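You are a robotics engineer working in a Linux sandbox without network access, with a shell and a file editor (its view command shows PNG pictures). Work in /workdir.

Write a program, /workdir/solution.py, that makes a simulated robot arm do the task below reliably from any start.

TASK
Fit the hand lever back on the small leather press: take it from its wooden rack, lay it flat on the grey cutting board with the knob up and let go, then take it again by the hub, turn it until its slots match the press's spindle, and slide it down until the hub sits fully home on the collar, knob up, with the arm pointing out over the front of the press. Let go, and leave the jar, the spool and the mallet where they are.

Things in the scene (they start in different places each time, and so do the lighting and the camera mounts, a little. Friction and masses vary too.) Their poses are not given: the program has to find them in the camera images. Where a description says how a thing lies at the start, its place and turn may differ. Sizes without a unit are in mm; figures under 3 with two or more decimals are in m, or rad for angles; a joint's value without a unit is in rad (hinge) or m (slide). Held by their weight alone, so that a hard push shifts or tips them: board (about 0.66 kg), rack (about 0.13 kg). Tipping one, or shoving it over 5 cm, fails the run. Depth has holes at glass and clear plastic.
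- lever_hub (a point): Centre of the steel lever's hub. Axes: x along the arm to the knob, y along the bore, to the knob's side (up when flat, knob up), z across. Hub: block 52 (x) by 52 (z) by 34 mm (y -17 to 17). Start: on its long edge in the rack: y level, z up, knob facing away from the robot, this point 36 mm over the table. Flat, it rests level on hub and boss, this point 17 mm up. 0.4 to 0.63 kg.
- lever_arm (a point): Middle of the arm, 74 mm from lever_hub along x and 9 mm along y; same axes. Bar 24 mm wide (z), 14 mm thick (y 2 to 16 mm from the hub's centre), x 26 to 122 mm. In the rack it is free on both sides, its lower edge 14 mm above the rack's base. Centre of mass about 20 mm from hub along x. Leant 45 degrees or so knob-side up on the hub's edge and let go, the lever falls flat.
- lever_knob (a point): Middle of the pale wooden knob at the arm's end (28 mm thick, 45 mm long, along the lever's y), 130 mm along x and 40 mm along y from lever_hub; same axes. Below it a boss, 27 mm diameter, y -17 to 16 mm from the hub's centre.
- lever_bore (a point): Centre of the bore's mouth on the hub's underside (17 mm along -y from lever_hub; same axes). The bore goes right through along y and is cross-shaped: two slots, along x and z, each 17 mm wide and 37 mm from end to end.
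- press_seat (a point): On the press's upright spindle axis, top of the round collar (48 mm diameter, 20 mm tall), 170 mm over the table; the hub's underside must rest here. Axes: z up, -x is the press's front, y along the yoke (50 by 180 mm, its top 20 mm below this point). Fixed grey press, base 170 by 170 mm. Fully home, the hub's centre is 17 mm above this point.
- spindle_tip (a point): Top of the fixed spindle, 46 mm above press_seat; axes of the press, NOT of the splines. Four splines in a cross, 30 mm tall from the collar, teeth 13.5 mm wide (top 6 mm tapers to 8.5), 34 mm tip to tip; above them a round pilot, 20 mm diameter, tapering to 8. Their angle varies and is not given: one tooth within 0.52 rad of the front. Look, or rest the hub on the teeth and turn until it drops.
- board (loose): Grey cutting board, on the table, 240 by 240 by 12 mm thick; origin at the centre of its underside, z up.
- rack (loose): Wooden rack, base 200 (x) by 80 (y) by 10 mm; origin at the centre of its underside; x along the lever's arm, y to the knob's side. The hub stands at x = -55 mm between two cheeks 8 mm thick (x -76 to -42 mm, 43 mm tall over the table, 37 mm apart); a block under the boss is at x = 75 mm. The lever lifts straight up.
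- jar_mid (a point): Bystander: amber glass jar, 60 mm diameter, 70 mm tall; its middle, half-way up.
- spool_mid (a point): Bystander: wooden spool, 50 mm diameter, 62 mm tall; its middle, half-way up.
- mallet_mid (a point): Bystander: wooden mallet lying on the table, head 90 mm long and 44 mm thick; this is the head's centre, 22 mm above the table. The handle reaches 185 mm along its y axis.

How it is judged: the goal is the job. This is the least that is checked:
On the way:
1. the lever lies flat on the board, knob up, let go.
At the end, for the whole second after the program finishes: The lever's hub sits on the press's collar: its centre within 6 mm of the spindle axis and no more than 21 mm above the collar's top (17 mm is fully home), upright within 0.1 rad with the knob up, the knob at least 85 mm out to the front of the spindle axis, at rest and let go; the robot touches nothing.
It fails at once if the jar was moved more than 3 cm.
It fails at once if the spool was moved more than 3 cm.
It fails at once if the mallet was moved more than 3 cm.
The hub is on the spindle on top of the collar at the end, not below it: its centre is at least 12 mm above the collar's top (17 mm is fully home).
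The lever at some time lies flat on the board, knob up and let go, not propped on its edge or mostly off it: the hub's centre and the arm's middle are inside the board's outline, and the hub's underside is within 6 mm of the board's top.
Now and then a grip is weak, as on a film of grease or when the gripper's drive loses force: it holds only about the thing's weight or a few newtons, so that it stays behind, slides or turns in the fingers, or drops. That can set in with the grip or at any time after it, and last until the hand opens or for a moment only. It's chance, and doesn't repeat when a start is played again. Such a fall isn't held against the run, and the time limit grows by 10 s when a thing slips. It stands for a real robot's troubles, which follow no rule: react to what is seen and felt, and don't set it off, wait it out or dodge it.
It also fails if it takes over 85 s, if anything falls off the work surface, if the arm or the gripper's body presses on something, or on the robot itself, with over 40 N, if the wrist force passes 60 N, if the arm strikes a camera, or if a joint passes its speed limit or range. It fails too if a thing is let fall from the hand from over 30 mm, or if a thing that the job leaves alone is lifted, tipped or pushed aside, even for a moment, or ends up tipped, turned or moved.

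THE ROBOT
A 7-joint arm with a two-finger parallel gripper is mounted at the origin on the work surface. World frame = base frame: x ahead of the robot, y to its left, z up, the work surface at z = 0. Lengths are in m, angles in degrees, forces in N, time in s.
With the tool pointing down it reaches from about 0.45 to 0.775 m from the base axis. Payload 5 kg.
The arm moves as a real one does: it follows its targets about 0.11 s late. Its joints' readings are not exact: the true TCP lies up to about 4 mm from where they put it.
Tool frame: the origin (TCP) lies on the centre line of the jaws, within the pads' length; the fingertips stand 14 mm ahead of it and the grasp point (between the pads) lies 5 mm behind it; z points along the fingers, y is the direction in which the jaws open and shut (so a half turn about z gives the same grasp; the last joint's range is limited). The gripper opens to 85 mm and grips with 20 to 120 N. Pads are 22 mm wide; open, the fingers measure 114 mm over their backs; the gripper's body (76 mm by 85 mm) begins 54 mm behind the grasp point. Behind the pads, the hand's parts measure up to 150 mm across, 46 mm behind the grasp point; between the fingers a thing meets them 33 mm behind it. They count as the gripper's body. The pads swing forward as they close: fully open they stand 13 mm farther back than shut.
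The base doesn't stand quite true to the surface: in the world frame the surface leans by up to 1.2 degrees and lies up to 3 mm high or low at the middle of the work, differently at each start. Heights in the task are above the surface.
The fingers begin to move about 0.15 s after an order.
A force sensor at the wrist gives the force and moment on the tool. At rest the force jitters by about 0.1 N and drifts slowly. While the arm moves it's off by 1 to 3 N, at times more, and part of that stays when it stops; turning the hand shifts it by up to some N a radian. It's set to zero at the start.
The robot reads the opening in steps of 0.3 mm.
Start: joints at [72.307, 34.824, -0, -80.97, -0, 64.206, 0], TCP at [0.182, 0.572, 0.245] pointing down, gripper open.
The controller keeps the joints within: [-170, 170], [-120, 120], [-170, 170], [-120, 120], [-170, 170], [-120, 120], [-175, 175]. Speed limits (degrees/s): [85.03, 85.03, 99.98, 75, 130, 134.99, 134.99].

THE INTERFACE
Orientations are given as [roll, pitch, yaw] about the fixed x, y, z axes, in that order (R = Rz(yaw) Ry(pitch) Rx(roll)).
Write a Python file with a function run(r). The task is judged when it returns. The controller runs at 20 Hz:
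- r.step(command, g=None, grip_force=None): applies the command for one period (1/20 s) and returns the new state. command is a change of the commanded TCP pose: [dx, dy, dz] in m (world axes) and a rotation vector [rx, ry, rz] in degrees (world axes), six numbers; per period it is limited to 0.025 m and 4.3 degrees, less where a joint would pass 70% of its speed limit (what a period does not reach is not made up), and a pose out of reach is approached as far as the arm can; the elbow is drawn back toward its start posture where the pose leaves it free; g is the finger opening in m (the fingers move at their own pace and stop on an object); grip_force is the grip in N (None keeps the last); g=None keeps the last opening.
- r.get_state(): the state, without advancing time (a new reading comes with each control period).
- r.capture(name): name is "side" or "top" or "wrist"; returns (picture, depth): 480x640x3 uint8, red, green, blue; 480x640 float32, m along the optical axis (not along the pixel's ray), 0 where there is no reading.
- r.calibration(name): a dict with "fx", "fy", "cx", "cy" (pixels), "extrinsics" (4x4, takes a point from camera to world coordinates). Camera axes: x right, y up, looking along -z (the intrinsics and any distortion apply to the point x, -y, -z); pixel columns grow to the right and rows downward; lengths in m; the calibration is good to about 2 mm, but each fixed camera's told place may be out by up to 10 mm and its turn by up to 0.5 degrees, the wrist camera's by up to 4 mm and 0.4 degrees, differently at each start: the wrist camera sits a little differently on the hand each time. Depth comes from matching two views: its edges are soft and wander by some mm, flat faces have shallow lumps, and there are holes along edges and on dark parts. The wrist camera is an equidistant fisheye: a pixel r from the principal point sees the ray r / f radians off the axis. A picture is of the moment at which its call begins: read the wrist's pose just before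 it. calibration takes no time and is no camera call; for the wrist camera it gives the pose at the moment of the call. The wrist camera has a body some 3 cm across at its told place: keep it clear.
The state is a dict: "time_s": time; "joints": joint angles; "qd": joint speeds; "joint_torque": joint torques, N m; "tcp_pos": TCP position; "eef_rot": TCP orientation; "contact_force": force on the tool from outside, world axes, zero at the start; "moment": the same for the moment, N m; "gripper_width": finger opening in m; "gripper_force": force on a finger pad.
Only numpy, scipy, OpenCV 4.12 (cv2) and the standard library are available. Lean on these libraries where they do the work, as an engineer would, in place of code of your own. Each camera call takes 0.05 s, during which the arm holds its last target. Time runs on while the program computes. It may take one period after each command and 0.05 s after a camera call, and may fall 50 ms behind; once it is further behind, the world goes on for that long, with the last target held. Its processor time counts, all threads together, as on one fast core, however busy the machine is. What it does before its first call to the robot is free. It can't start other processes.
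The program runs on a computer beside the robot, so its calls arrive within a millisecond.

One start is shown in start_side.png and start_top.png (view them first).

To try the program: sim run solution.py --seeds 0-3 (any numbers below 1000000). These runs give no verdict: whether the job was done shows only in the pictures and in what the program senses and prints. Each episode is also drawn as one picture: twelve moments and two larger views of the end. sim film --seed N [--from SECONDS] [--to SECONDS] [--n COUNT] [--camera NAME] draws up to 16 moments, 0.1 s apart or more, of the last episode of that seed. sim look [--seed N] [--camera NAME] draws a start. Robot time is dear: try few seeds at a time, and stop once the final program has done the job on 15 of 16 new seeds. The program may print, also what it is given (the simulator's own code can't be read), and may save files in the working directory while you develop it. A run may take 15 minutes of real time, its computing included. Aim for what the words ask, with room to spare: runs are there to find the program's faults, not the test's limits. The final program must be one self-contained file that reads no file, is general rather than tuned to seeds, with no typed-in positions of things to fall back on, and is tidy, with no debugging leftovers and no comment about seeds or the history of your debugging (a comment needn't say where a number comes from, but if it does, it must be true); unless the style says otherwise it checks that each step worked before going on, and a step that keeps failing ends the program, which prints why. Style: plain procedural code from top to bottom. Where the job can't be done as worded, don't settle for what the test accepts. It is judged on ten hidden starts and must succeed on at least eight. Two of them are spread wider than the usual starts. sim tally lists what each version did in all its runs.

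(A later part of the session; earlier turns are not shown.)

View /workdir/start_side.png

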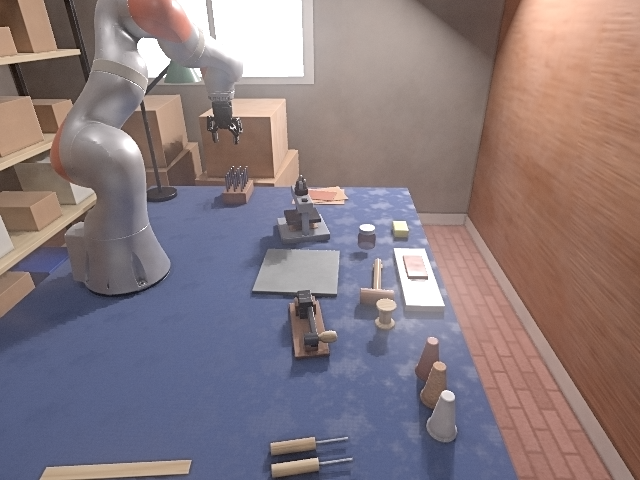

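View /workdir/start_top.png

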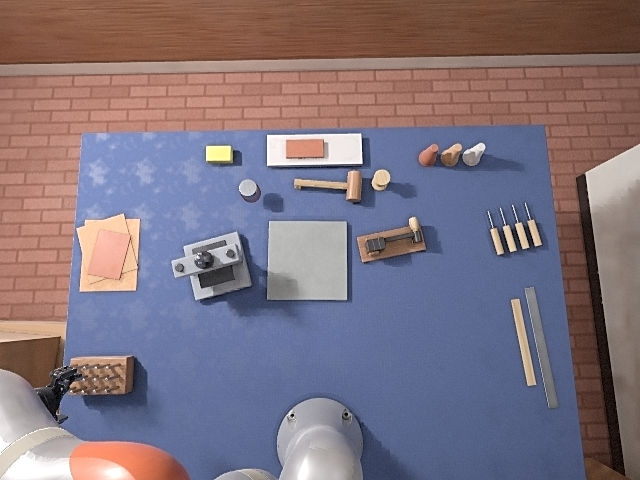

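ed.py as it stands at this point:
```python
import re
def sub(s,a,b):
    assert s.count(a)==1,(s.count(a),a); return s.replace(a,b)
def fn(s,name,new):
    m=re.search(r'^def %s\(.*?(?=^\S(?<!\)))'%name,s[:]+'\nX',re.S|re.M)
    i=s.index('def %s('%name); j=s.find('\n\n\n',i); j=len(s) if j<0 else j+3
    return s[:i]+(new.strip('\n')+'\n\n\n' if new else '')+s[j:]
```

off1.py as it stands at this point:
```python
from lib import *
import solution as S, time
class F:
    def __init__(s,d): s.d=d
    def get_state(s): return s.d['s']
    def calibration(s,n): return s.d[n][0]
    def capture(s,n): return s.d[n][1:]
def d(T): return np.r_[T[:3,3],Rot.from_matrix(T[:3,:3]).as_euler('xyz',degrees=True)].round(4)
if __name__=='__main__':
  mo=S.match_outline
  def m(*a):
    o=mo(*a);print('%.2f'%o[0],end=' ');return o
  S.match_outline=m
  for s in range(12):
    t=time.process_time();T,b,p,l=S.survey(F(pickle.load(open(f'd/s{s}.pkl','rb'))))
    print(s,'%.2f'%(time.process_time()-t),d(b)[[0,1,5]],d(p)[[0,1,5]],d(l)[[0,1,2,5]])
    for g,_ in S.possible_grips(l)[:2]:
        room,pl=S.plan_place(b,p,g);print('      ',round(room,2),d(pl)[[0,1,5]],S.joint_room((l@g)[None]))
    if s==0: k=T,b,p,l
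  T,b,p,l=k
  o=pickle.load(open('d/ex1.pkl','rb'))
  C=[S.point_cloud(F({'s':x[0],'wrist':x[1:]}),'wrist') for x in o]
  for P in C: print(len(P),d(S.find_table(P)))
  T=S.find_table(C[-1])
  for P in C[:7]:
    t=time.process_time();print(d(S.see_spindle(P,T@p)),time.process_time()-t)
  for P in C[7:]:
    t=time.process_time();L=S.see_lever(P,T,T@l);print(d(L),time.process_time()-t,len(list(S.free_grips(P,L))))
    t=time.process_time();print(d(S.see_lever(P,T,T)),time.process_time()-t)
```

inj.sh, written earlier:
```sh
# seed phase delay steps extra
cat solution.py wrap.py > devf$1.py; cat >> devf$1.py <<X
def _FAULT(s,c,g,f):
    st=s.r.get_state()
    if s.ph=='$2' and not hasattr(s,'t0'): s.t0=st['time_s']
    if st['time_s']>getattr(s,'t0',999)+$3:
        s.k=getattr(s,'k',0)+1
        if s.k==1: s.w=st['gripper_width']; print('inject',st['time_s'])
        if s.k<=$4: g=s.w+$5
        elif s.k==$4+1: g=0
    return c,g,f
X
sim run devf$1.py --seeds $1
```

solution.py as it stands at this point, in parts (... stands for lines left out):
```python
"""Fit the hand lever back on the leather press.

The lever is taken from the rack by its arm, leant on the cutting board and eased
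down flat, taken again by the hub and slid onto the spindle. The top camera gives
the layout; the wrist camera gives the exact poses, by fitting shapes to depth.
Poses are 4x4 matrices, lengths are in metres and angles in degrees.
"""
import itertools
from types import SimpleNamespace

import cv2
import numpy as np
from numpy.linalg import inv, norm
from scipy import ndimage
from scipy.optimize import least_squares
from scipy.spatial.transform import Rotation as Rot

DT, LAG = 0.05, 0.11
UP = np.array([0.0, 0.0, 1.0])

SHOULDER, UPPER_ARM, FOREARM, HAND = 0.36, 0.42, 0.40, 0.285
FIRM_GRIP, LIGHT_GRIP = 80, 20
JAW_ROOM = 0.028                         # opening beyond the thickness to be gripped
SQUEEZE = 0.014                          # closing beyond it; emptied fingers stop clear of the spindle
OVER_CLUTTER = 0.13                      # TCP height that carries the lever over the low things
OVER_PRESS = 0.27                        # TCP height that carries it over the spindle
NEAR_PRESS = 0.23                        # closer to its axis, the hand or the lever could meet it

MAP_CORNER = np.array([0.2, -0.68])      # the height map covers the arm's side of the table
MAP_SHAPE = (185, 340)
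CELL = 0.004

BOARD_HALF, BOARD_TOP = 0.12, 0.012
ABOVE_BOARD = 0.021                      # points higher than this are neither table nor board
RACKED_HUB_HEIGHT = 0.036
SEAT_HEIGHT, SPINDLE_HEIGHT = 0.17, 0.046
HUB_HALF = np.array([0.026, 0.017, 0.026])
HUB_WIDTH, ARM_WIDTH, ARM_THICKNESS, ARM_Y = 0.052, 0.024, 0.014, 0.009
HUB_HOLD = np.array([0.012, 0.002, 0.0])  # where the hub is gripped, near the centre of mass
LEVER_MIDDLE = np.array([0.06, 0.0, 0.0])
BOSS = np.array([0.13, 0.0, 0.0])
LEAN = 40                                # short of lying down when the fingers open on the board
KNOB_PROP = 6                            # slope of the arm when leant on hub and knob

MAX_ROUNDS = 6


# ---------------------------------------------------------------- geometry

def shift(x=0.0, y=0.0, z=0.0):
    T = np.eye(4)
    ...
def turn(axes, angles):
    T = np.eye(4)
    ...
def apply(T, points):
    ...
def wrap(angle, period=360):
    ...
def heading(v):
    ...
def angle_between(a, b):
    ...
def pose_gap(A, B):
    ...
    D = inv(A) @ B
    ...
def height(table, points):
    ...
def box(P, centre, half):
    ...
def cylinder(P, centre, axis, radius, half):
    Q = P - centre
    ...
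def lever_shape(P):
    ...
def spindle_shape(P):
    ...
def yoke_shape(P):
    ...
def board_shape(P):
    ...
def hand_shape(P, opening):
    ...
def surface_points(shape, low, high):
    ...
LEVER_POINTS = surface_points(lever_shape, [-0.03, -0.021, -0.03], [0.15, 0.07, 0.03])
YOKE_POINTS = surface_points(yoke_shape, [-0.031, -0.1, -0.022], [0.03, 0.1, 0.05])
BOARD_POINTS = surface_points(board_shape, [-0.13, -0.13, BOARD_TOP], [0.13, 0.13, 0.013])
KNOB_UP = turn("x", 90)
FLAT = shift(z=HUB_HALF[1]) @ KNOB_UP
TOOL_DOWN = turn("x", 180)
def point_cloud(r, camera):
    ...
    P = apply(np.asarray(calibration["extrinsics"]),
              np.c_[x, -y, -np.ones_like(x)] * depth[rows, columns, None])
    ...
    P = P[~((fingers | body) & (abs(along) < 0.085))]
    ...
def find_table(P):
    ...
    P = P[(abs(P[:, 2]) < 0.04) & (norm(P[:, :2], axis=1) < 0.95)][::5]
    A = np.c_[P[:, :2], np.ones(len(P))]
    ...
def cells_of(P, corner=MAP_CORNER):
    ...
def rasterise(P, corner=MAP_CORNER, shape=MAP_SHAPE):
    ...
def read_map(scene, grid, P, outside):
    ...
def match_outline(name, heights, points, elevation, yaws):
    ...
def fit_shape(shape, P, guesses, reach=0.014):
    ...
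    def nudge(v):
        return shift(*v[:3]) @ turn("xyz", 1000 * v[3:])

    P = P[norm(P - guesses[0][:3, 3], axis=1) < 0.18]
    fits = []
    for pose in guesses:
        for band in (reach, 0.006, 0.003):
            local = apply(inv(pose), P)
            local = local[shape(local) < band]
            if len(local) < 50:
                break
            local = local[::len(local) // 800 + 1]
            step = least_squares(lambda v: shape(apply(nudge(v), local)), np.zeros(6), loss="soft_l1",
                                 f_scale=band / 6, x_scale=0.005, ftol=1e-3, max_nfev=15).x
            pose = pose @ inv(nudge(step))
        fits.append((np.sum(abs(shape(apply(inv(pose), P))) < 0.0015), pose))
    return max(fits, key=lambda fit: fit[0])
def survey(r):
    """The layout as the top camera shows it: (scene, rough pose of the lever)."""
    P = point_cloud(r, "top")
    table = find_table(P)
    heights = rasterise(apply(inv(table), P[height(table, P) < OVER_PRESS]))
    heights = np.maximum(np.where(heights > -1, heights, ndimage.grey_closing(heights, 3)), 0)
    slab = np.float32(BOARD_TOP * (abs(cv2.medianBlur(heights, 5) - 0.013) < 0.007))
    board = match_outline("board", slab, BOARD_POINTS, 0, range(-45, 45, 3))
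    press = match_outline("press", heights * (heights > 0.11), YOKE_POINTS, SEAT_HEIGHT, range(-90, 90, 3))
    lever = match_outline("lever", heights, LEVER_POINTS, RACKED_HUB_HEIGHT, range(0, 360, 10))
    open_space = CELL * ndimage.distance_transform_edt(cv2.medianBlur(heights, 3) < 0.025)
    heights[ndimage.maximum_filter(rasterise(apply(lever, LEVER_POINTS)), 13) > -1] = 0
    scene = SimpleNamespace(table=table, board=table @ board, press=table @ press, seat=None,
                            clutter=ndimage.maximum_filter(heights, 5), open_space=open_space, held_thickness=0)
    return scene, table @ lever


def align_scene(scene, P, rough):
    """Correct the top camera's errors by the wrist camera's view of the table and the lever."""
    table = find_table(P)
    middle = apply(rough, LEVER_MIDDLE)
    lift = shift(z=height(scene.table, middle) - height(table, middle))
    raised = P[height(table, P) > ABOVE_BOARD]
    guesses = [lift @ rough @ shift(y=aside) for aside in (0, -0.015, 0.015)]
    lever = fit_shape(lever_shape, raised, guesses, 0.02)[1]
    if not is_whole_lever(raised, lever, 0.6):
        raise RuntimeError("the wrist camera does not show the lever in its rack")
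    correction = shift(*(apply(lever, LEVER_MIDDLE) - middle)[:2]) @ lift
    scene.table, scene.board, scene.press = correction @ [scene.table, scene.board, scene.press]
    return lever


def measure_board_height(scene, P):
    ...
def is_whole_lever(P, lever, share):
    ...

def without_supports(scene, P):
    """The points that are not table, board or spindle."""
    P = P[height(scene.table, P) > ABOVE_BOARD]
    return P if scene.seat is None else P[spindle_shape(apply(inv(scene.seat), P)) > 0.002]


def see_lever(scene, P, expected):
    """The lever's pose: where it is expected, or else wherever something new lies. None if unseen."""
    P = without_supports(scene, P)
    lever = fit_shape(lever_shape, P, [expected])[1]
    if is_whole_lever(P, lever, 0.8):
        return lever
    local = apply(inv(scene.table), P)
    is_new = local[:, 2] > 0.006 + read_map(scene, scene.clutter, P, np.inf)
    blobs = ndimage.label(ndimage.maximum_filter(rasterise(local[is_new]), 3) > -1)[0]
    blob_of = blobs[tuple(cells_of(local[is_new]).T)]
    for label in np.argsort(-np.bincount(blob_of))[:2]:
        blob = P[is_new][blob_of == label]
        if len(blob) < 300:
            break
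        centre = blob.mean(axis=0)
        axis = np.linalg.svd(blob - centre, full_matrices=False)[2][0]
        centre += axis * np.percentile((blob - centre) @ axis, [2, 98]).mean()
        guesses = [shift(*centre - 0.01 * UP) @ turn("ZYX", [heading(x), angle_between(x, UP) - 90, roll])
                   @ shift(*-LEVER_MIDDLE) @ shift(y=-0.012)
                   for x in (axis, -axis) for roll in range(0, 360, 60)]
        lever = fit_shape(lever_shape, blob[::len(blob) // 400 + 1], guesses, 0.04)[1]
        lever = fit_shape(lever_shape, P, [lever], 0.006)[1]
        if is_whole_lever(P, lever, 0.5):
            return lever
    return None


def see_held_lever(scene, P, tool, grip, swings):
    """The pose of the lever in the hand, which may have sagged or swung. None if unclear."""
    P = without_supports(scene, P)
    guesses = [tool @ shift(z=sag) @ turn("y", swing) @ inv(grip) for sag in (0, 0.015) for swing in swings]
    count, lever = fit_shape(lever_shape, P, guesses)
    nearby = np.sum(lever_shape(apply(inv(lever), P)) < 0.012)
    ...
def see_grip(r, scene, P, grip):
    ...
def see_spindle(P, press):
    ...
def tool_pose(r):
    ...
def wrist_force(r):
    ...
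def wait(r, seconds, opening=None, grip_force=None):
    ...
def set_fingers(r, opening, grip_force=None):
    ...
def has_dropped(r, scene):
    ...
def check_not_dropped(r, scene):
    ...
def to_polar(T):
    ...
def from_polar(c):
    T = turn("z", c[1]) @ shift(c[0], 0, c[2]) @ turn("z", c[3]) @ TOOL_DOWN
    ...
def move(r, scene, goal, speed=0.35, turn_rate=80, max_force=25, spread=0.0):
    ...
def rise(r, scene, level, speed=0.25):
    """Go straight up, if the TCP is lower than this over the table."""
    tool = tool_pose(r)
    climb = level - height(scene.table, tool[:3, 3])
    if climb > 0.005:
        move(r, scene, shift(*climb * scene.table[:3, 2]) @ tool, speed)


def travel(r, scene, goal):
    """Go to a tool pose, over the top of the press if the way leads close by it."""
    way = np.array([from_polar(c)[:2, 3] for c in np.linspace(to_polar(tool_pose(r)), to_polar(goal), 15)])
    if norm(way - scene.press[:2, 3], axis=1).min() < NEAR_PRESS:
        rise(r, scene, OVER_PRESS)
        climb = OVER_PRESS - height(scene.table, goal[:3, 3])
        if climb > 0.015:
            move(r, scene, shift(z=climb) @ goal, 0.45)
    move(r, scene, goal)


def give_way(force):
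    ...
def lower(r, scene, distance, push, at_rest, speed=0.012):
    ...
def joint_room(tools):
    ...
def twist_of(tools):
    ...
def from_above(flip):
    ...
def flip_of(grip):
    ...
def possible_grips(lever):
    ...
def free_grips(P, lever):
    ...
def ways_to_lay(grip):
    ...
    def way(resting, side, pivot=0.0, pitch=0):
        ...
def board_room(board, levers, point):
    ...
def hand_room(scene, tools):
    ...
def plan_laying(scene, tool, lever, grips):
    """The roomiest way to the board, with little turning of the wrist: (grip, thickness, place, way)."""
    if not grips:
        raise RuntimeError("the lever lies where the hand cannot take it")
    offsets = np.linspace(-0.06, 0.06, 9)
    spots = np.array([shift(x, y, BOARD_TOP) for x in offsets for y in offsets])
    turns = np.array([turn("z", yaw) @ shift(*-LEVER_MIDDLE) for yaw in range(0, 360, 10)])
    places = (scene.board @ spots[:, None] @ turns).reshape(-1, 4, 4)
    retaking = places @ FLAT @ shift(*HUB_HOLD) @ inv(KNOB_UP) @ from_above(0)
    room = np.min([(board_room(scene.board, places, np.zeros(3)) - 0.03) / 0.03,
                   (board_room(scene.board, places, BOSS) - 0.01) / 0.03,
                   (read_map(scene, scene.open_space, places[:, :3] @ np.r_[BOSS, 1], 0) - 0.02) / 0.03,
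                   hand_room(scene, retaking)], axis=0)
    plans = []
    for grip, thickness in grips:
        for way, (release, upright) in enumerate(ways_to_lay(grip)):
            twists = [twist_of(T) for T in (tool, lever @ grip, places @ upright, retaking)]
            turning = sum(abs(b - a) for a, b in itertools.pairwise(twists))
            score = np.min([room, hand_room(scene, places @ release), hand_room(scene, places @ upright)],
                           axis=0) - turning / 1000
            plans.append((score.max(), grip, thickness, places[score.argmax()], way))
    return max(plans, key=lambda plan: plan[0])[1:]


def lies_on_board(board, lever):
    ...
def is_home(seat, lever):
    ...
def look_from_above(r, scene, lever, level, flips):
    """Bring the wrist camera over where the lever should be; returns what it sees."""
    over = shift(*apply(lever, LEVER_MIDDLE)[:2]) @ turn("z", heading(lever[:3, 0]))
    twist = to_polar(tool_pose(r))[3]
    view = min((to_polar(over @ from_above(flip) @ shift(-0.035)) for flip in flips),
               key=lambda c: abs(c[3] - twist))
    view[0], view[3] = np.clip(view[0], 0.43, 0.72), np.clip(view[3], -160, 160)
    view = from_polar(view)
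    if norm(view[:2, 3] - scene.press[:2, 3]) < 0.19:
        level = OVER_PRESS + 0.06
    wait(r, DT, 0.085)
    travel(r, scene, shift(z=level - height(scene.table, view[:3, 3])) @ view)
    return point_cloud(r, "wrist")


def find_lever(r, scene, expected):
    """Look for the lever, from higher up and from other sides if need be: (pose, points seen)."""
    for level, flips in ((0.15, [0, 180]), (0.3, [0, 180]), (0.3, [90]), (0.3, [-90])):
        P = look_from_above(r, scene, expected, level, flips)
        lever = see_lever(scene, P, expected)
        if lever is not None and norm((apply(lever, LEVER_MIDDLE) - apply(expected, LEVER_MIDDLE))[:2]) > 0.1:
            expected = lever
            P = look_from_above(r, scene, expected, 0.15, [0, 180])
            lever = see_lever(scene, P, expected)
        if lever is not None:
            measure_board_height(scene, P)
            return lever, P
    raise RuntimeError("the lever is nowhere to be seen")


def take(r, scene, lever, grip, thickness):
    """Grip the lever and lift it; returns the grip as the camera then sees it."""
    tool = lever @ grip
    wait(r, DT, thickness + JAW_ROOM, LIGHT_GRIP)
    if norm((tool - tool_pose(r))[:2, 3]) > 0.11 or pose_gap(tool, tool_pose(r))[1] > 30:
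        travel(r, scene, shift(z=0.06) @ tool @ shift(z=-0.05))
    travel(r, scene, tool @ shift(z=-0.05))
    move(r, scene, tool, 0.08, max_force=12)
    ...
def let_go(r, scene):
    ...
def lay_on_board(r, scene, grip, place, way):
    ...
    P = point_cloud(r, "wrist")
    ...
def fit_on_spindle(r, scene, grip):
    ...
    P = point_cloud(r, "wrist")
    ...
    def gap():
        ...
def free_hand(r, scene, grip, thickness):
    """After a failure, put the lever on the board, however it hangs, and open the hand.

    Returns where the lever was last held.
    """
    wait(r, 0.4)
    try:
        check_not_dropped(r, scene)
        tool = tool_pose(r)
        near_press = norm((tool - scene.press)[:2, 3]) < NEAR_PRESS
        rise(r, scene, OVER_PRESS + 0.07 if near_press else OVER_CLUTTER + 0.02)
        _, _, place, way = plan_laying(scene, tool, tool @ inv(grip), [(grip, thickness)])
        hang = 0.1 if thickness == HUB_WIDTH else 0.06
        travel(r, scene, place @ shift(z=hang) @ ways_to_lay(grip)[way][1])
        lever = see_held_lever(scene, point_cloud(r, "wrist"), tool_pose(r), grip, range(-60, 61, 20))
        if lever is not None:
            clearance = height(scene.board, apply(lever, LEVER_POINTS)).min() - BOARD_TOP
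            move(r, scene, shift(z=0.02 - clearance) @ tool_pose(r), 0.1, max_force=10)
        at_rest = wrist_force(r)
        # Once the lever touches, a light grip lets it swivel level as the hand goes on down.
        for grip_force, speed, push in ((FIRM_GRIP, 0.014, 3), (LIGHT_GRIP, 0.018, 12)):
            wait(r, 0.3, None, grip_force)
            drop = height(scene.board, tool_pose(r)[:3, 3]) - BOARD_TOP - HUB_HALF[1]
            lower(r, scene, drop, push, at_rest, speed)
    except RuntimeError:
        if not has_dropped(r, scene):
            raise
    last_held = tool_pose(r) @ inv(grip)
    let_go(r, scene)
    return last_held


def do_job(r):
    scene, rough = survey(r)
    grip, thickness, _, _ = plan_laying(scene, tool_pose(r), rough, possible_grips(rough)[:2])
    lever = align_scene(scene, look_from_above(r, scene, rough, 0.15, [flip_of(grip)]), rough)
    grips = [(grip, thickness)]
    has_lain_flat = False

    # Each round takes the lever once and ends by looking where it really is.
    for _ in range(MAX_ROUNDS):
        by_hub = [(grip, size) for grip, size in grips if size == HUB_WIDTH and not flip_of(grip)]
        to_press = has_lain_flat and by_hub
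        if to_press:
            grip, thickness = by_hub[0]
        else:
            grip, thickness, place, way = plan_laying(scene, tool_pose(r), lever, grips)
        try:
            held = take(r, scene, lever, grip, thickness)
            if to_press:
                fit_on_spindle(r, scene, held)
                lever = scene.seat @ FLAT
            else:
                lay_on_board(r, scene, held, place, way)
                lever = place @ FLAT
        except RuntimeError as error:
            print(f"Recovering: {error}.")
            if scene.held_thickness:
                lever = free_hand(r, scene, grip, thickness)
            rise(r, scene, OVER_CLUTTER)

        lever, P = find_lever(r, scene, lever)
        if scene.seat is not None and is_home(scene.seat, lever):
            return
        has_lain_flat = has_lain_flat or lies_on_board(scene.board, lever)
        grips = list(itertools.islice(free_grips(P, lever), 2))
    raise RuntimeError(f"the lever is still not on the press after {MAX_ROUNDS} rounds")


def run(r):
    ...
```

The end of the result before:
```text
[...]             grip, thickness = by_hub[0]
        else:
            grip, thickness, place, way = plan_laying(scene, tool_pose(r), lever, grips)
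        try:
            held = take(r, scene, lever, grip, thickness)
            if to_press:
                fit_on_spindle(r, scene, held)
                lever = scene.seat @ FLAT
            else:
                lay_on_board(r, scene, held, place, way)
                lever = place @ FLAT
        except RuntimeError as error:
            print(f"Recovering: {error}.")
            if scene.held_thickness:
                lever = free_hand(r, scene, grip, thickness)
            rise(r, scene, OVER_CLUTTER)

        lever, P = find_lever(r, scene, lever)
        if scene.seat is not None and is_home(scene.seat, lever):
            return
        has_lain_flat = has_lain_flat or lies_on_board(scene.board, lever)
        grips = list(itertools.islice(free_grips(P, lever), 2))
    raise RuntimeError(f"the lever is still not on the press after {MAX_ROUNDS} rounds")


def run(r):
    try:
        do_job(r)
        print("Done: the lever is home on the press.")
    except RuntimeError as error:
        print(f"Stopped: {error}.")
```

```bash
cd /workdir; cat > e7.py <<'E'
from ed import *
s=open('solution.py').read()
s=sub(s,'''            score = np.min([room, hand_room(scene, places @ release), hand_room(scene, places @ upright)],
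                           axis=0) - turning / 1000
''','''            rooms = [room, hand_room(scene, places @ release), hand_room(scene, places @ upright)]
            score = np.minimum(np.min(rooms, axis=0), room_to_take) - turning / 1000
''')
s=sub(s,'''        for way, (release''','''        room_to_take = joint_room(np.array([lever @ grip])) / 10
        for way, (release''')
s=sub(s,'''        hang = 0.1 if thickness == HUB_WIDTH else 0.06
''','')
s=sub(s,'shift(z=hang)','shift(z=0.11)')
s=sub(s,'else OVER_CLUTTER + 0.02','else OVER_CLUTTER + 0.07')
s=sub(s,'OVER_PRESS + 0.07 if near_press else OVER_CLUTTER + 0.07','0.07 + (OVER_PRESS if near_press else OVER_CLUTTER)')
s=sub(s,'0.36, 0.42, 0.40, 0.285\n','0.36, 0.42, 0.40, 0.285  # link lengths\n')
s=sub(s,'Poses are 4x4','The press looks alike from both sides; its front is taken to be the side facing the robot.\nPoses are 4x4')
s=sub(s,'''    scene = SimpleNamespace(table=table, board=table @ board, press=table @ press, seat=None,
                            clutter=ndimage.maximum_filter(heights, 5), open_space=open_space, held_thickness=0)
''','''    scene = SimpleNamespace(
        table=table, board=table @ board, press=table @ press,
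        seat=None,                                    # exact pose of the splines, once seen
        clutter=ndimage.maximum_filter(heights, 5),   # height map without lever and rack
        open_space=open_space,                        # distance to the nearest standing thing
        held_thickness=0)                             # of the part in the jaws; 0 when let go
''')
# a tight but feasible grip must not mask the choice of place
s=sub(s,'room_to_take = joint_room(np.array([lever @ grip])) / 10','cramped = max(0, 1 - joint_room(np.array([lever @ grip]))[0] / 15)')
s=sub(s,'np.minimum(np.min(rooms, axis=0), room_to_take) - turning','np.min(rooms, axis=0) - cramped - turning')
open('solution.py','w').write(s)
E
grep -q cramped solution.py || python3 e7.py; sim run solution.py --seeds 100-107
```

```text
seed 100: ran (46.98 s, 2.83 s of it while the program computed)
  peaks (forces smoothed over 0.04 s; joint_speed as a share of its limit): {'wrist_N': 14.9, 'joint_speed': 0.55}
  printed:
    Recovering: the lever slipped out of the fingers.
    Done: the lever is home on the press.
seed 101: ran (35.85 s, 2.2 s of it while the program computed)
  peaks (forces smoothed over 0.04 s; joint_speed as a share of its limit): {'wrist_N': 15.61, 'joint_speed': 0.5}
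  printed:
    Done: the lever is home on the press.
seed 102: ran (39.57 s, 2.42 s of it while the program computed)
  peaks (forces smoothed over 0.04 s; joint_speed as a share of its limit): {'wrist_N': 13.03, 'joint_speed': 0.6}
  printed:
    Done: the lever is home on the press.
seed 103: ran (35.68 s, 2.38 s of it while the program computed)
  peaks (forces smoothed over 0.04 s; joint_speed as a share of its limit): {'wrist_N': 16.65, 'joint_speed': 0.49}
  printed:
    Done: the lever is home on the press.
seed 104: ran (40.88 s, 2.17 s of it while the program computed)
  peaks (forces smoothed over 0.04 s; joint_speed as a share of its limit): {'wrist_N': 14.97, 'joint_speed': 0.51}
  printed:
    Done: the lever is home on the press.
seed 105: ran (67.29 s, 4.99 s of it while the program computed)
  peaks (forces smoothed over 0.04 s; joint_speed as a share of its limit): {'wrist_N': 37.89, 'joint_speed': 0.58}
  printed:
    Done: the lever is home on the press.
seed 106: ran (35.93 s, 2.27 s of it while the program computed)
  peaks (forces smoothed over 0.04 s; joint_speed as a share of its limit): {'wrist_N': 14.83, 'joint_speed': 0.49}
  printed:
    Done: the lever is home on the press.
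seed 107: ran (39.63 s, 2.23 s of it while the program computed)
  peaks (forces smoothed over 0.04 s; joint_speed as a share of its limit): {'wrist_N': 14.78, 'joint_speed': 0.57}
  printed:
    Done: the lever is home on the press.
seed 100 drawn, picture: /workdir/pics/film_53_100.png
seed 101 drawn, picture: /workdir/pics/film_53_101.png
seed 102 drawn, picture: /workdir/pics/film_53_102.png
seed 103 drawn, picture: /workdir/pics/film_53_103.png
seed 104 drawn, picture: /workdir/pics/film_53_104.png
seed 105 drawn, picture: /workdir/pics/film_53_105.png
seed 106 drawn, picture: /workdir/pics/film_53_106.png
seed 107 drawn, picture: /workdir/pics/film_53_107.png
8 run
```

```bash
cd /workdir; sim film --seed 105 --from 8 --to 53 --n 16 --camera wrist; cp $(ls -t pics/part* | head -1) m2.png
```

View /workdir/m2.png

```text
picture: /workdir/pics/part_4_105.png
```

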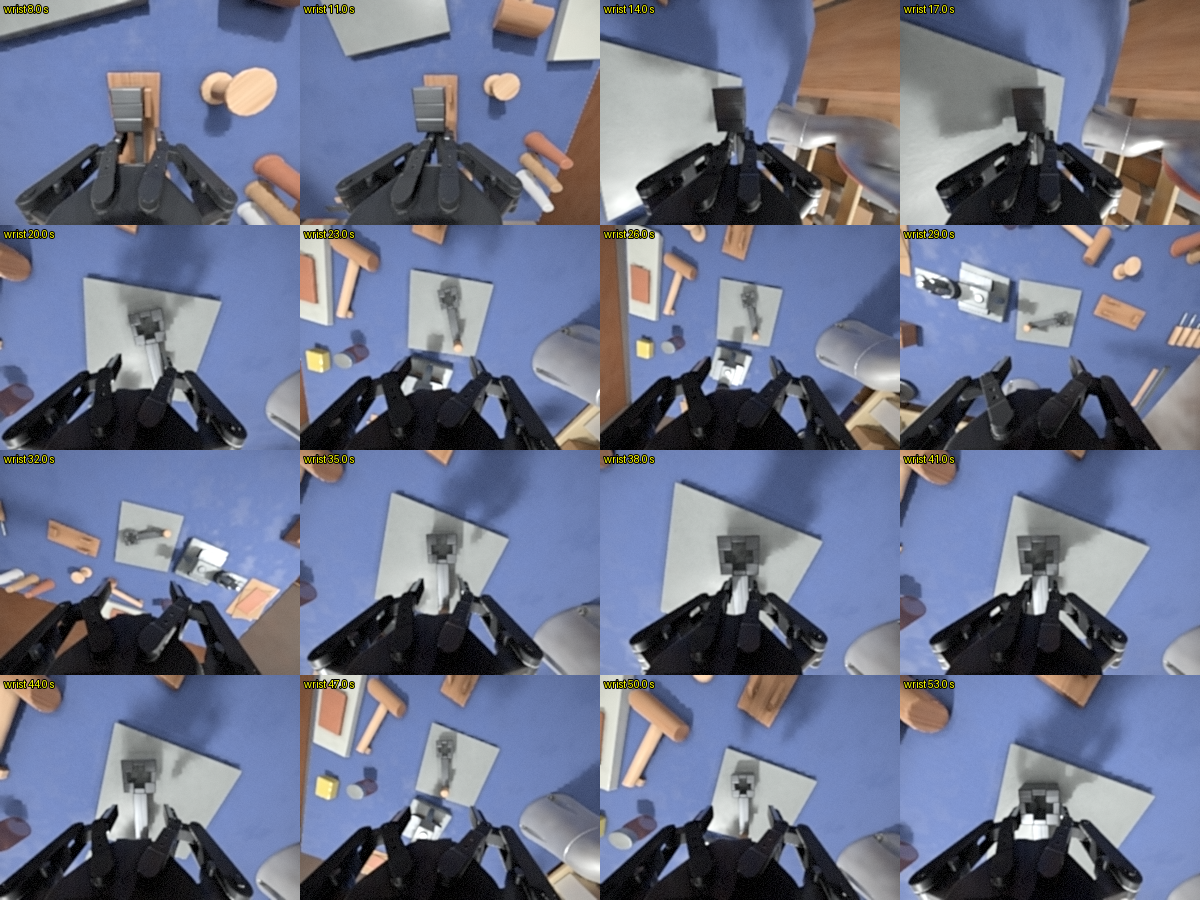

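```bash
cd /workdir; sed "s/MAX_ROUNDS = 6/MAX_ROUNDS = 2/" solution.py | cat - wrap.py > devs.py; sim run devs.py --seeds 105 | tee o.txt; k=$(grep -o 'log [0-9]*' o.txt | cut -c5-); cp d/r$k.pkl d/w105.pkl; cat > off4.py <<'E'
from off1 import *
log,caps=pickle.load(open('d/w105.pkl','rb'))
R=[F({'s':c[1],c[0]:c[2:]}) for c in caps]
scene,rough=S.survey(R[0]);print(d(scene.table),d(scene.board),d(scene.press))
L=S.align_scene(scene,S.point_cloud(R[1],'wrist'),rough);print(d(scene.table))
g,t,place,way=S.plan_laying(scene,S.tool_pose(R[1]),L,S.possible_grips(L)[:1]);I=[]
for r,c in list(zip(R,caps))[4:8]:
    P=S.point_cloud(r,'wrist');Q=S.without_supports(scene,P)
    n,L=S.fit_shape(S.lever_shape,Q,[place@S.FLAT]);print(c[1]['time_s'],n,d(L),[s for s in np.arange(.1,1,.1).round(1) if S.is_whole_lever(Q,L,s)][-1:],d(S.find_table(P)))
    l=S.apply(S.inv(scene.board),P);print('  board top',np.percentile(l[(abs(l[:,:2])<.1).all(1),2],[5,50,75]))
    L=S.see_lever(scene,P,place@S.FLAT)
    if L is not None: print('  ',d(L),[d(g).tolist() for g,_ in list(S.free_grips(P,L))[:2]])
    W=cloud(c[2],c[4],True);b=cv2.applyColorMap((np.clip(S.height(scene.table,W)/.08,0,1)*255).astype(np.uint8),cv2.COLORMAP_TURBO);b[c[4]==0]=255;I.append(b)
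cv2.imwrite('m.png',np.hstack(I[:3]))
E
python3 off4.py
```

View /workdir/m.png

```text
seed 105: ran (44.12 s, 3.07 s of it while the program computed)
  peaks (forces smoothed over 0.04 s; joint_speed as a share of its limit): {'wrist_N': 16.57, 'joint_speed': 0.54}
  printed:
    1.6 plan_laying [45.0, 9.0, 3.0, 180.0, 0.0, 180.0] 0.014 [495.6, -32.8, 11.2, 0.2, -0.4, 109.0] 0
    6.4 align_scene [575.5, -220.0, 42.9, -1.9, 0.0, -90.9]
    6.4 plan_laying [45.0, 9.0, 3.0, 180.0, 0.0, 180.0] 0.014 [484.9, -47.6, 20.6, 0.2, -0.4, 109.0] 0
    11.3 see_grip [45.0, 7.0, 3.4, -179.4, -0.0, -180.0]
    14.5 see_grip [44.9, 7.2, 3.5, -179.7, 0.0, -179.9]
    20.9 lay_on_board None
    24.4 see_lever [472.6, -51.6, 36.3, 90.2, 0.5, 119.5]
    31.5 see_grip [12.4, 3.0, 2.7, -89.8, -0.0, 179.5]
    34.2 see_grip [12.3, 2.9, 2.7, -89.8, -0.5, 179.7]
    34.3 see_spindle [469.3, 259.1, 176.5, -0.2, -0.4, 162.6]
    35.4 see_grip [12.3, 2.9, 2.8, -89.9, -0.2, 179.7]
    41.9 fit_on_spindle None
    42.8 see_lever [469.5, 260.1, 193.8, 90.3, 0.1, 162.8]
    Done: the lever is home on the press.
    log 36429025
seed 105 drawn, picture: /workdir/pics/film_54_105.png
1 run
[0.     0.     0.0018 0.2885 0.2782 0.    ] [ 0.476   0.024  -0.0004  0.3284  0.2297  9.    ] [0.4808 0.2751 0.1708 0.2885 0.2782 0.    ]
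[-0.0106 -0.0148  0.0112  0.2885  0.2782  0.    ]
23.575 1780 [  0.4728  -0.0513   0.0362  90.7929   0.3362 113.7796] [np.float64(0.4)] [ 0.      0.      0.0101 -0.2365  0.3548  0.    ]
  board top [0.0088 0.0104 0.0116]
   [  0.4726  -0.0516   0.0363  90.1711   0.4551 119.5364] [[0.012, 0.002, 0.0, -90.0, 0.0, -180.0], [0.012, 0.002, 0.0, 90.0, -0.0, 0.0]]
31.3083 18 [  0.4824  -0.0473   0.0364 114.1662   0.8541 108.3684] [] [ 0.      0.      0.0101 -0.2436  0.3817  0.    ]
  board top [0.009  0.0108 0.1203]
34.0083 0 [  0.485   -0.0477   0.0376  90.1692  -0.3633 108.9988] [] [ 0.      0.      0.01   -0.081   0.3198  0.    ]
  board top [0.0088 0.0103 0.0109]
35.2667 0 [  0.485   -0.0477   0.0376  90.1692  -0.3633 108.9988] [] [ 0.      0.      0.0101 -0.1112  0.3099 -0.    ]
  board top [0.0089 0.0104 0.0111]
```

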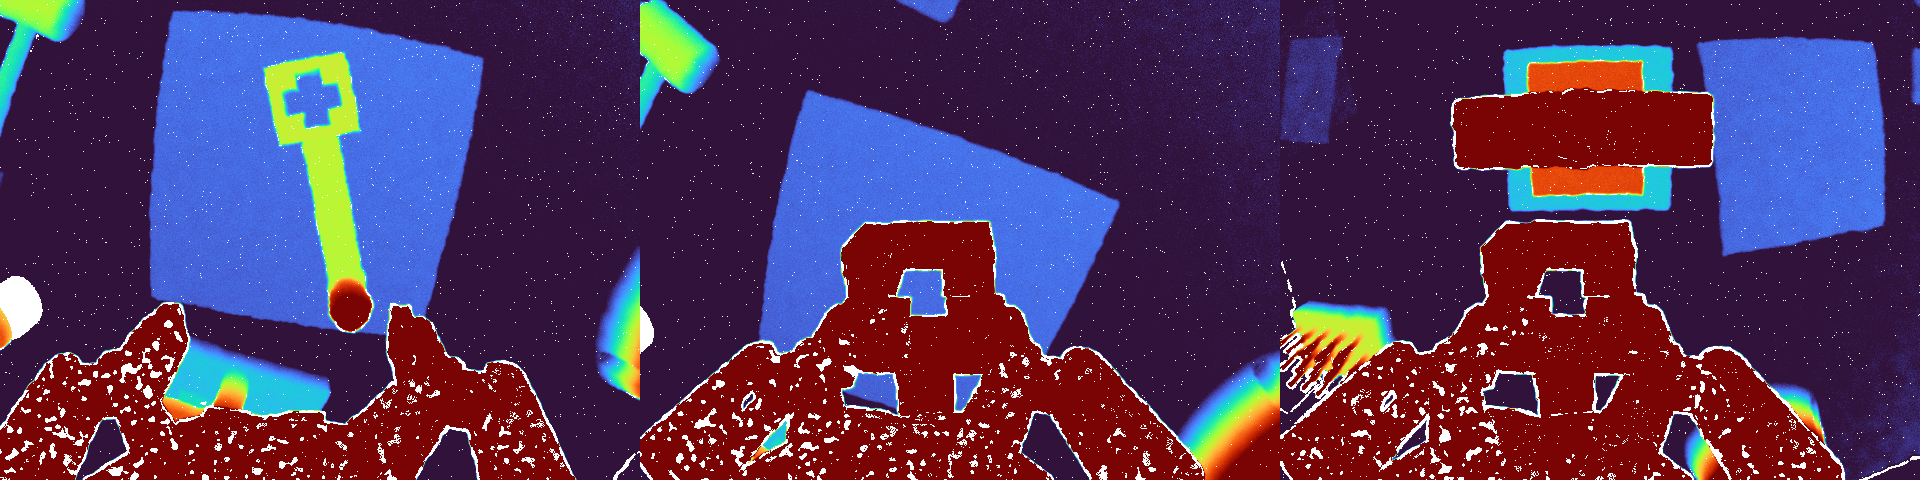

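```bash
cd /workdir; cat > mk.py <<'E'
from off1 import *
import glob,copy
out=[]
for k in sorted(glob.glob('d/r*.pkl'))+['d/dropA.pkl','d/dropB.pkl']:
    log,caps=pickle.load(open(k,'rb'));R=[F({'s':c[1],c[0]:c[2:]}) for c in caps]
    scene,rough=S.survey(R[0]);s0=copy.deepcopy(scene);P=S.point_cloud(R[1],'wrist');L=S.align_scene(scene,P,rough);out.append((k,'rack',scene,P,L,s0,rough))
    for r,c in list(zip(R,caps))[2:]:
        if c[1]['gripper_width']<.07: continue
        P=S.point_cloud(r,'wrist');Q=S.without_supports(scene,P);Ls=[S.see_lever(scene,P[np.random.rand(len(P))<.95],np.eye(4)) for _ in range(3)]
        Ls=[l for l in Ls if l is not None]
        if not Ls: print(k,c[1]['time_s'],c[1]['tcp_pos'],'none');continue
        for _ in range(3): Ls=[S.fit_shape(S.lever_shape,Q,Ls)[1]]
        print(k,round(c[1]['time_s']),d(Ls[0]).round(2),[float(s) for s in np.arange(.1,1,.05).round(2) if S.is_whole_lever(Q,Ls[0],s)][-1:]);out.append((k,c[1]['time_s'],scene,P,Ls[0],None,None))
pickle.dump(out,open('d/bench.pkl','wb'))
E
python3 mk.py
cat > bench.py <<'E'
from off1 import *
from multiprocessing import Pool
B=pickle.load(open('d/bench.pkl','rb'))
def one(b):
    k,t,scene,P,L,_,_=b;rng=np.random.default_rng(0);Q=S.without_supports(scene,P)
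    ok=lambda X: X is not None and S.pose_gap(X,L)[0]<.003 and S.pose_gap(X,L)[1]<4
    t0=time.process_time();a=0
    for _ in range(10):
        m=S.apply(L,S.LEVER_MIDDLE);G=S.shift(*m+rng.uniform(-1,1,3)*[.012,.012,.003])@S.turn('z',rng.uniform(-15,15))@S.shift(*-m)@L
        a+=ok(S.fit_shape(S.lever_shape,Q,[G])[1])
    t1=time.process_time();X=[S.see_lever(scene,P[rng.random(len(P))<.95],np.eye(4)) for _ in range(4)]
    return a/10,sum(map(ok,X))/4,sum(x is not None and not ok(x) for x in X)/4,(t1-t0)/10,(time.process_time()-t1)/4
with Pool(4) as p: o=np.array(p.map(one,B))
for b,x in zip(B,o):
    if x[0]<.7 or x[1]<1: print(b[0],b[1],x)
print(len(B),o.mean(0))
E
OMP_NUM_THREADS=1 OPENBLAS_NUM_THREADS=1 python3 bench.py
```

```text
d/r32679546.pkl 11 [   0.38    0.26    0.03 -177.68    0.59  -67.91] [0.95]
d/r32679546.pkl 12 [   0.38    0.26    0.03 -177.87    0.51  -67.98] [0.95]
d/r32679546.pkl 28 [   0.52    0.06    0.03   89.85    1.28 -132.62] [0.85]
d/r32679546.pkl 46 [  0.45  -0.24   0.19  89.51   0.37 157.6 ] [0.85]
d/r33969548.pkl 20 [ 0.49  0.12  0.03 89.67 -0.22 -4.1 ] [0.9]
d/r33969548.pkl 38 [  0.55   0.4    0.18  90.94   1.14 173.7 ] [0.85]
d/r34476216.pkl 23 [  0.57  -0.09   0.03  88.81   1.22 143.37] [0.85]
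d/r34476216.pkl 30 [  0.57  -0.08   0.03  89.31   1.18 145.07] [0.85]
d/r34476216.pkl 46 [  0.54  -0.33   0.19  89.5    1.54 178.54] [0.85]
d/r34566497.pkl 18 [  0.54  -0.13   0.04  90.14   1.44 158.96] [0.8]
d/r35328369.pkl 13 [   0.6    -0.16    0.04   -1.16    0.86 -103.09] [0.95]
d/r35328369.pkl 28 [  0.47  -0.02   0.03  89.57  -0.05 101.01] [0.9]
d/r35328369.pkl 37.6083 [0.3105 0.3523 0.3357] none
d/r35328369.pkl 38.2583 [0.3105 0.3522 0.3357] none
d/r35328369.pkl 40 [  0.6   -0.     0.02  89.24  -2.91 -87.14] [0.55]
d/r35328369.pkl 43 [  0.6   -0.01   0.02  91.12  -2.8  -86.54] [0.9]
d/r35328369.pkl 60 [  0.46   0.32   0.19  89.45   0.52 161.43] [0.85]
d/r35540103.pkl 18 [  0.56  -0.14   0.03  89.41   0.07 143.7 ] [0.9]
d/r35540103.pkl 31 [  0.49  -0.39   0.18  89.23   0.21 169.05] [0.85]
d/r35993304.pkl 27 [ 0.49  0.02  0.04 -0.63  0.52 61.17] [0.95]
d/r35993304.pkl 46 [ 0.47  0.02  0.03 90.25  0.85 67.91] [0.85]
d/r35993304.pkl 62 [  0.55   0.38   0.19  89.89   0.07 162.09] [0.9]
d/r36421721.pkl 13 [   0.55   -0.1     0.04  -89.82  -16.84 -174.37] [0.75]
d/r36421721.pkl 28 [   0.57   -0.04    0.04   -1.86   -0.78 -150.1 ] [0.95]
d/r36421721.pkl 42 [  0.55  -0.13   0.03  90.55  -0.12 140.33] [0.9]
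d/r36421721.pkl 57.5417 [ 0.4568 -0.3998  0.3303] none
d/r36429025.pkl 24 [  0.47  -0.05   0.04  90.17   0.46 119.54] [0.85]
d/r36429025.pkl 43 [  0.47   0.26   0.19  90.3    0.12 162.74] [0.85]
d/r36579261.pkl 23 [ 0.46 -0.03  0.04 89.45 -0.23 89.02] [0.9]
d/r36579261.pkl 39 [   0.59    0.25    0.2    89.25    0.44 -177.67] [0.85]
d/r37525813.pkl 19 [  0.51  -0.16   0.03  90.82   0.35 153.34] [0.85]
d/r38578499.pkl 22 [  0.48  -0.11   0.03  90.67   0.27 130.53] [0.8]
d/r38578499.pkl 38 [  0.47   0.22   0.19  90.25   0.03 171.08] [0.8]
d/r39427453.pkl 18 [   0.56    0.02    0.03   90.04    0.2  -150.77] [0.8]
d/r39427453.pkl 34 [  0.54  -0.28   0.19  90.29   0.03 147.47] [0.9]
d/r39862132.pkl 21 [  0.55  -0.08   0.04  89.71  -0.28 144.74] [0.9]
d/r39862132.pkl 41 [  0.56  -0.08   0.04  90.54  -0.2  136.83] [0.9]
d/r39862132.pkl 57.9167 [0.407  0.3271 0.3359] none
d/r39973920.pkl 21 [ 0.47 -0.01  0.03 90.32  0.7  52.01] [0.9]
d/r39973920.pkl 30 [ 0.48 -0.    0.03 90.74  0.68 51.71] [0.85]
d/r39973920.pkl 47 [  0.51   0.32   0.19  89.75  -0.19 171.37] [0.8]
d/dropA.pkl 15 [ 0.46  0.07  0.02 89.8   1.15 -7.9 ] [0.85]
d/dropB.pkl 24 [ 0.47 -0.01  0.03 90.31 -0.28 98.47] [0.9]
d/dropB.pkl 34 [  0.47  -0.04   0.04 -89.77 -10.51 -92.95] [0.55]
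d/r32679546.pkl 12.4083 [1.     0.75   0.     0.068  0.7704]
d/r32679546.pkl 45.6917 [1.     0.5    0.     0.0889 0.8158]
d/r35993304.pkl 62.2583 [1.     0.75   0.     0.0823 0.7669]
d/r39973920.pkl rack [1.     0.75   0.25   0.0661 0.7475]
57 [1.     0.9781 0.0044 0.0691 0.7706]
```

```bash
cd /workdir; cat > e8.py <<'E'
from ed import *
s=open('solution.py').read()
s=sub(s,'ftol=1e-3, max_nfev=15','ftol=1e-4, max_nfev=20')
s=sub(s,'''        fits.append((np.sum(abs(shape(apply(inv(pose), P))) < 0.0015), pose))
''','''        on_surface = P[abs(shape(apply(inv(pose), P))) < 0.0015]
        on_underside = shape(apply(inv(pose), on_surface + 0.004 * UP)) < -0.002
        fits.append((np.sum(~on_underside), pose))
''')
s=fn(s,'is_whole_lever','''
def coverage(P, lever):
    """The least share that points cover of the upper side of the hub, the arm and the knob's end."""
    seen = rasterise(P[abs(lever_shape(apply(inv(lever), P))) < 0.0025])
    model = apply(lever, LEVER_POINTS)
    covered = ndimage.maximum_filter(seen, 3) > rasterise(model) - 0.004
    part = np.digitize(LEVER_POINTS[:, 0], [0.03, 0.11])
    footprints = [rasterise(model[part == k]) > -1 for k in range(3)]
    return min(covered[cells].sum() / max(cells.sum(), 1) for cells in footprints)
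''')
s=sub(s,'not is_whole_lever(raised, lever, 0.6)','coverage(raised, lever) < 0.6')
s=fn(s,'see_lever','''
def see_lever(scene, P, expected):
    """The lever where it is expected, or else wherever something new lies: (coverage, pose)."""
    P = without_supports(scene, P)
    middle = shift(*apply(expected, LEVER_MIDDLE))
    guesses = [middle @ turn("z", spin) @ inv(middle) @ expected for spin in (0, -14, 14)]
    lever = fit_shape(lever_shape, P, guesses, 0.02)[1]
    finds = [(coverage(P, lever), lever)]

    new = P[height(scene.table, P) > 0.006 + read_map(scene, scene.clutter, P, np.inf)]
    blobs = ndimage.label(ndimage.maximum_filter(rasterise(apply(inv(scene.table), new)), 3) > -1)[0]
    blob_of = read_map(scene, blobs, new, 0)
    for label in np.argsort(-np.bincount(blob_of))[:4]:
        blob = new[blob_of == label]
        if finds[-1][0] > 0.75 or len(blob) < 200:
            break
        centre = blob.mean(axis=0)
        axis = np.linalg.svd(blob - centre, full_matrices=False)[2][0]
        ends = np.percentile((blob - centre) @ axis, [2, 98])
        if np.ptp(ends) > 0.1:
            middle = shift(*centre + axis * ends.mean() - 0.01 * UP)
            guesses = [middle @ turn("ZYX", [heading(x), angle_between(x, UP) - 90, roll])
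                       @ shift(-LEVER_MIDDLE[0], -ARM_Y) for x in (axis, -axis) for roll in range(0, 360, 45)]
            lever = fit_shape(lever_shape, blob[::len(blob) // 400 + 1], guesses, 0.04)[1]
            lever = fit_shape(lever_shape, P, [lever], 0.006)[1]
            finds.append((coverage(P, lever), lever))
    return max(finds, key=lambda find: find[0])
''')
s=fn(s,'find_lever','''
def find_lever(r, scene, expected):
    """Look for the lever, from higher up and from other sides if need be: (pose, points seen).

    A distant or partial sighting is confirmed from straight above.
    """
    for level, flips in ((CLOSE_VIEW, [0, 180]), (WIDE_VIEW, [90, -90]), (WIDE_VIEW, [0]), (WIDE_VIEW, [180])):
        P = look_from_above(r, scene, expected, level, flips)
        share, lever = see_lever(scene, P, expected)
        astray = norm((apply(lever, LEVER_MIDDLE) - apply(expected, LEVER_MIDDLE))[:2])
        if share > 0.2 and (share < 0.7 or astray > 0.1 or level == WIDE_VIEW):
            P = look_from_above(r, scene, lever, CLOSE_VIEW, [0, 180])
            share, lever = see_lever(scene, P, lever)
        if share > 0.5:
            measure_board_height(scene, P)
            return lever, P
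    raise RuntimeError("the lever is nowhere to be seen")
''')
s=sub(s,'rough, 0.15, [flip','rough, CLOSE_VIEW, [flip')
s=sub(s,'NEAR_PRESS = 0.23                        # closer to its axis, the hand or the lever could meet it\n','NEAR_PRESS = 0.23                        # closer to its axis, a carried lever could meet it\nCLOSE_VIEW, WIDE_VIEW = 0.17, 0.33       # TCP heights for looking at the lever\n')
s=sub(s,'shift(-0.035)','shift(-0.05)')
s=sub(s,'''    view = from_polar(view)
    if norm(view[:2, 3] - scene.press[:2, 3]) < 0.19:
        level = OVER_PRESS + 0.06
    wait(r, DT, 0.085)
    travel(r, scene, shift(z=level - height(scene.table, view[:3, 3])) @ view)
''','''    view = from_polar(view)
    view = shift(z=-height(scene.table, view[:3, 3])) @ view
    if norm((lever - scene.press)[:2, 3]) < 0.1 or hand_near_press(scene, shift(z=level) @ view):
        level = WIDE_VIEW
    wait(r, DT, 0.085)
    travel(r, scene, shift(z=level) @ view)
''')
s=sub(s,'def travel(','''def hand_near_press(scene, tool):
    if scene.held_thickness:
        return norm((tool - scene.press)[:2, 3]) < NEAR_PRESS
    return hand_shape(apply(inv(tool) @ scene.press, YOKE_POINTS[::20]), 0.085).min() < 0.03


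def travel(''')
s=sub(s,'''    way = np.array([from_polar(c)[:2, 3] for c in np.linspace(to_polar(tool_pose(r)), to_polar(goal), 15)])
    if norm(way - scene.press[:2, 3], axis=1).min() < NEAR_PRESS:''','''    way = np.linspace(to_polar(tool_pose(r)), to_polar(goal), 30)
    if any(hand_near_press(scene, from_polar(c)) for c in way):''')
s=sub(s,'''        near_press = norm((tool - scene.press)[:2, 3]) < NEAR_PRESS
''','')
s=sub(s,'if near_press else','if hand_near_press(scene, tool) else')
open('solution.py','w').write(s)
E
grep -q WIDE_VIEW solution.py || python3 e8.py
sed -i 's/np.eye(4)) for _ in range(4)\]/np.eye(4)) for _ in range(4)];X=[l if c>.5 else None for c,l in X]/' bench.py; OMP_NUM_THREADS=1 OPENBLAS_NUM_THREADS=1 python3 bench.py
cat solution.py wrap.py > dev.py; sim run dev.py --seeds 105 | grep -v -e see_grip -e drawn;  bash inj.sh 14 fit_on_spindle 1.9 4 0.02 | grep -v see_grip; bash inj.sh 15 lay_on_board 0.0 1 0.002 | grep -v see_grip
```

```text
d/r32679546.pkl 28.1417 [1.     0.5    0.     0.0839 1.4964]
d/r32679546.pkl 45.6917 [1.     0.5    0.     0.0993 1.3526]
d/r33969548.pkl 20.2667 [1.     0.25   0.     0.0773 1.4074]
d/r34476216.pkl 22.7833 [1.     0.25   0.     0.0819 1.4261]
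d/r34566497.pkl 18.0417 [1.     0.75   0.     0.0878 1.4188]
d/r35328369.pkl 27.7167 [1.     0.75   0.     0.0803 1.4393]
d/r35328369.pkl 59.925 [1.     0.75   0.     0.1173 1.4955]
d/r35540103.pkl 18.1083 [1.     0.25   0.     0.0861 1.4693]
d/r35993304.pkl 45.825 [1.     0.     0.     0.0805 1.5312]
d/r35993304.pkl 62.2583 [1.     0.     0.     0.1073 1.4037]
d/r36429025.pkl 23.575 [1.     0.75   0.     0.081  1.3839]
d/r37525813.pkl 18.5917 [1.     0.25   0.     0.0762 1.3565]
d/r38578499.pkl 38.0083 [1.     0.75   0.     0.1166 1.3647]
d/r39862132.pkl 21.425 [1.     0.     0.     0.0864 1.4297]
d/r39973920.pkl 20.65 [1.     0.     0.     0.0783 1.3426]
d/r39973920.pkl 47.4667 [1.     0.5    0.     0.1053 1.4793]
d/dropA.pkl 15.3583 [1.    0.25  0.    0.085 1.403]
d/dropB.pkl 23.5583 [1.     0.25   0.     0.0826 1.3679]
57 [1.     0.8026 0.     0.0861 1.364 ]
seed 105: ran (40.29 s, 2.89 s of it while the program computed)
  peaks (forces smoothed over 0.04 s; joint_speed as a share of its limit): {'wrist_N': 16.85, 'joint_speed': 0.54}
  printed:
    1.6 plan_laying [45.0, 9.0, 3.0, 180.0, 0.0, 180.0] 0.014 [495.6, -32.8, 11.2, 0.2, -0.4, 109.0] 0
    6.5 align_scene [574.4, -219.8, 42.8, -2.0, -0.0, -90.4]
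    6.5 plan_laying [45.0, 9.0, 3.0, 180.0, 0.0, 180.0] 0.014 [484.4, -47.4, 20.6, 0.2, -0.4, 109.0] 0
    21.1 lay_on_board None
    22.1 see_lever 0.8805970149253731 [472.4, -51.4, 36.4, 90.3, 0.5, 119.9]
    30.1 see_spindle [469.4, 259.1, 176.5, -0.2, -0.3, 163.7]
    37.8 fit_on_spindle None
    39.0 see_lever 0.8615384615384616 [469.4, 260.3, 193.8, 90.2, 0.2, 163.9]
    Done: the lever is home on the press.
    log 36429025
1 run
seed 14: ran (41.84 s, 7.74 s of it while the program computed)
  peaks (forces smoothed over 0.04 s; joint_speed as a share of its limit): {'wrist_N': 8.84, 'joint_speed': 0.56}
  printed:
    1.6 plan_laying [45.0, 9.0, 3.0, 180.0, 0.0, 180.0] 0.014 [512.2, -105.1, 17.1, 0.2, 0.7, 154.0] 0
    4.0 align_scene [501.7, 268.4, 37.3, -1.2, -0.4, -80.4]
    4.0 plan_laying [45.0, 9.0, 3.0, 180.0, 0.0, 180.0] 0.014 [518.7, -119.2, 16.9, 0.2, 0.7, 154.0] 0
    18.1 lay_on_board None
    19.1 see_lever 0.8805970149253731 [511.6, -129.0, 33.6, 89.5, 1.3, 163.7]
    inject 26.2167
    Recovering: the lever is not where it should be in the hand.
    27.6 free_hand [408.0, -384.9, 267.8, 90.1, 0.6, -168.2]
    30.6 see_lever 0.11392405063291139 [372.4, -490.3, 48.7, -2.4, 8.2, 162.1]
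    33.2 see_lever 0.0 [408.0, -384.9, 267.8, 90.1, 0.6, -168.2]
    36.6 see_lever 0.12209302325581395 [467.6, -416.1, 174.3, 3.2, 14.1, 103.7]
    40.5 see_lever 0.054945054945054944 [372.9, -491.5, 64.3, -1.7, 14.7, 161.9]
    Stopped: the lever is nowhere to be seen.
    log 36369759
seed 14 drawn, picture: /workdir/pics/film_56_14.png
1 run
seed 15: ran (40.08 s, 2.58 s of it while the program computed)
  peaks (forces smoothed over 0.04 s; joint_speed as a share of its limit): {'wrist_N': 12.05, 'joint_speed': 0.54}
  printed:
    1.4 plan_laying [45.0, 9.0, 3.0, 180.0, 0.0, 180.0] 0.014 [488.0, 62.1, 13.3, -0.3, -1.1, 109.0] 0
    6.1 align_scene [595.0, -155.7, 36.0, -1.0, 0.5, -90.6]
    6.1 plan_laying [45.0, 9.0, 3.0, 180.0, 0.0, 180.0] 0.014 [481.3, 52.0, 17.1, -0.3, -1.1, 109.0] 0
    inject 11.1583
    20.9 lay_on_board None
    21.9 see_lever 0.8805970149253731 [469.7, 48.9, 31.5, 89.2, -0.4, 119.0]
    30.0 see_spindle [527.5, 372.7, 178.1, -1.1, -0.3, 165.8]
    37.7 fit_on_spindle None
    38.8 see_lever 0.8484848484848485 [526.0, 373.1, 195.1, 89.1, 0.3, 165.1]
    Done: the lever is home on the press.
    log 34997011
seed 15 drawn, picture: /workdir/pics/film_57_15.png
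1 run
```

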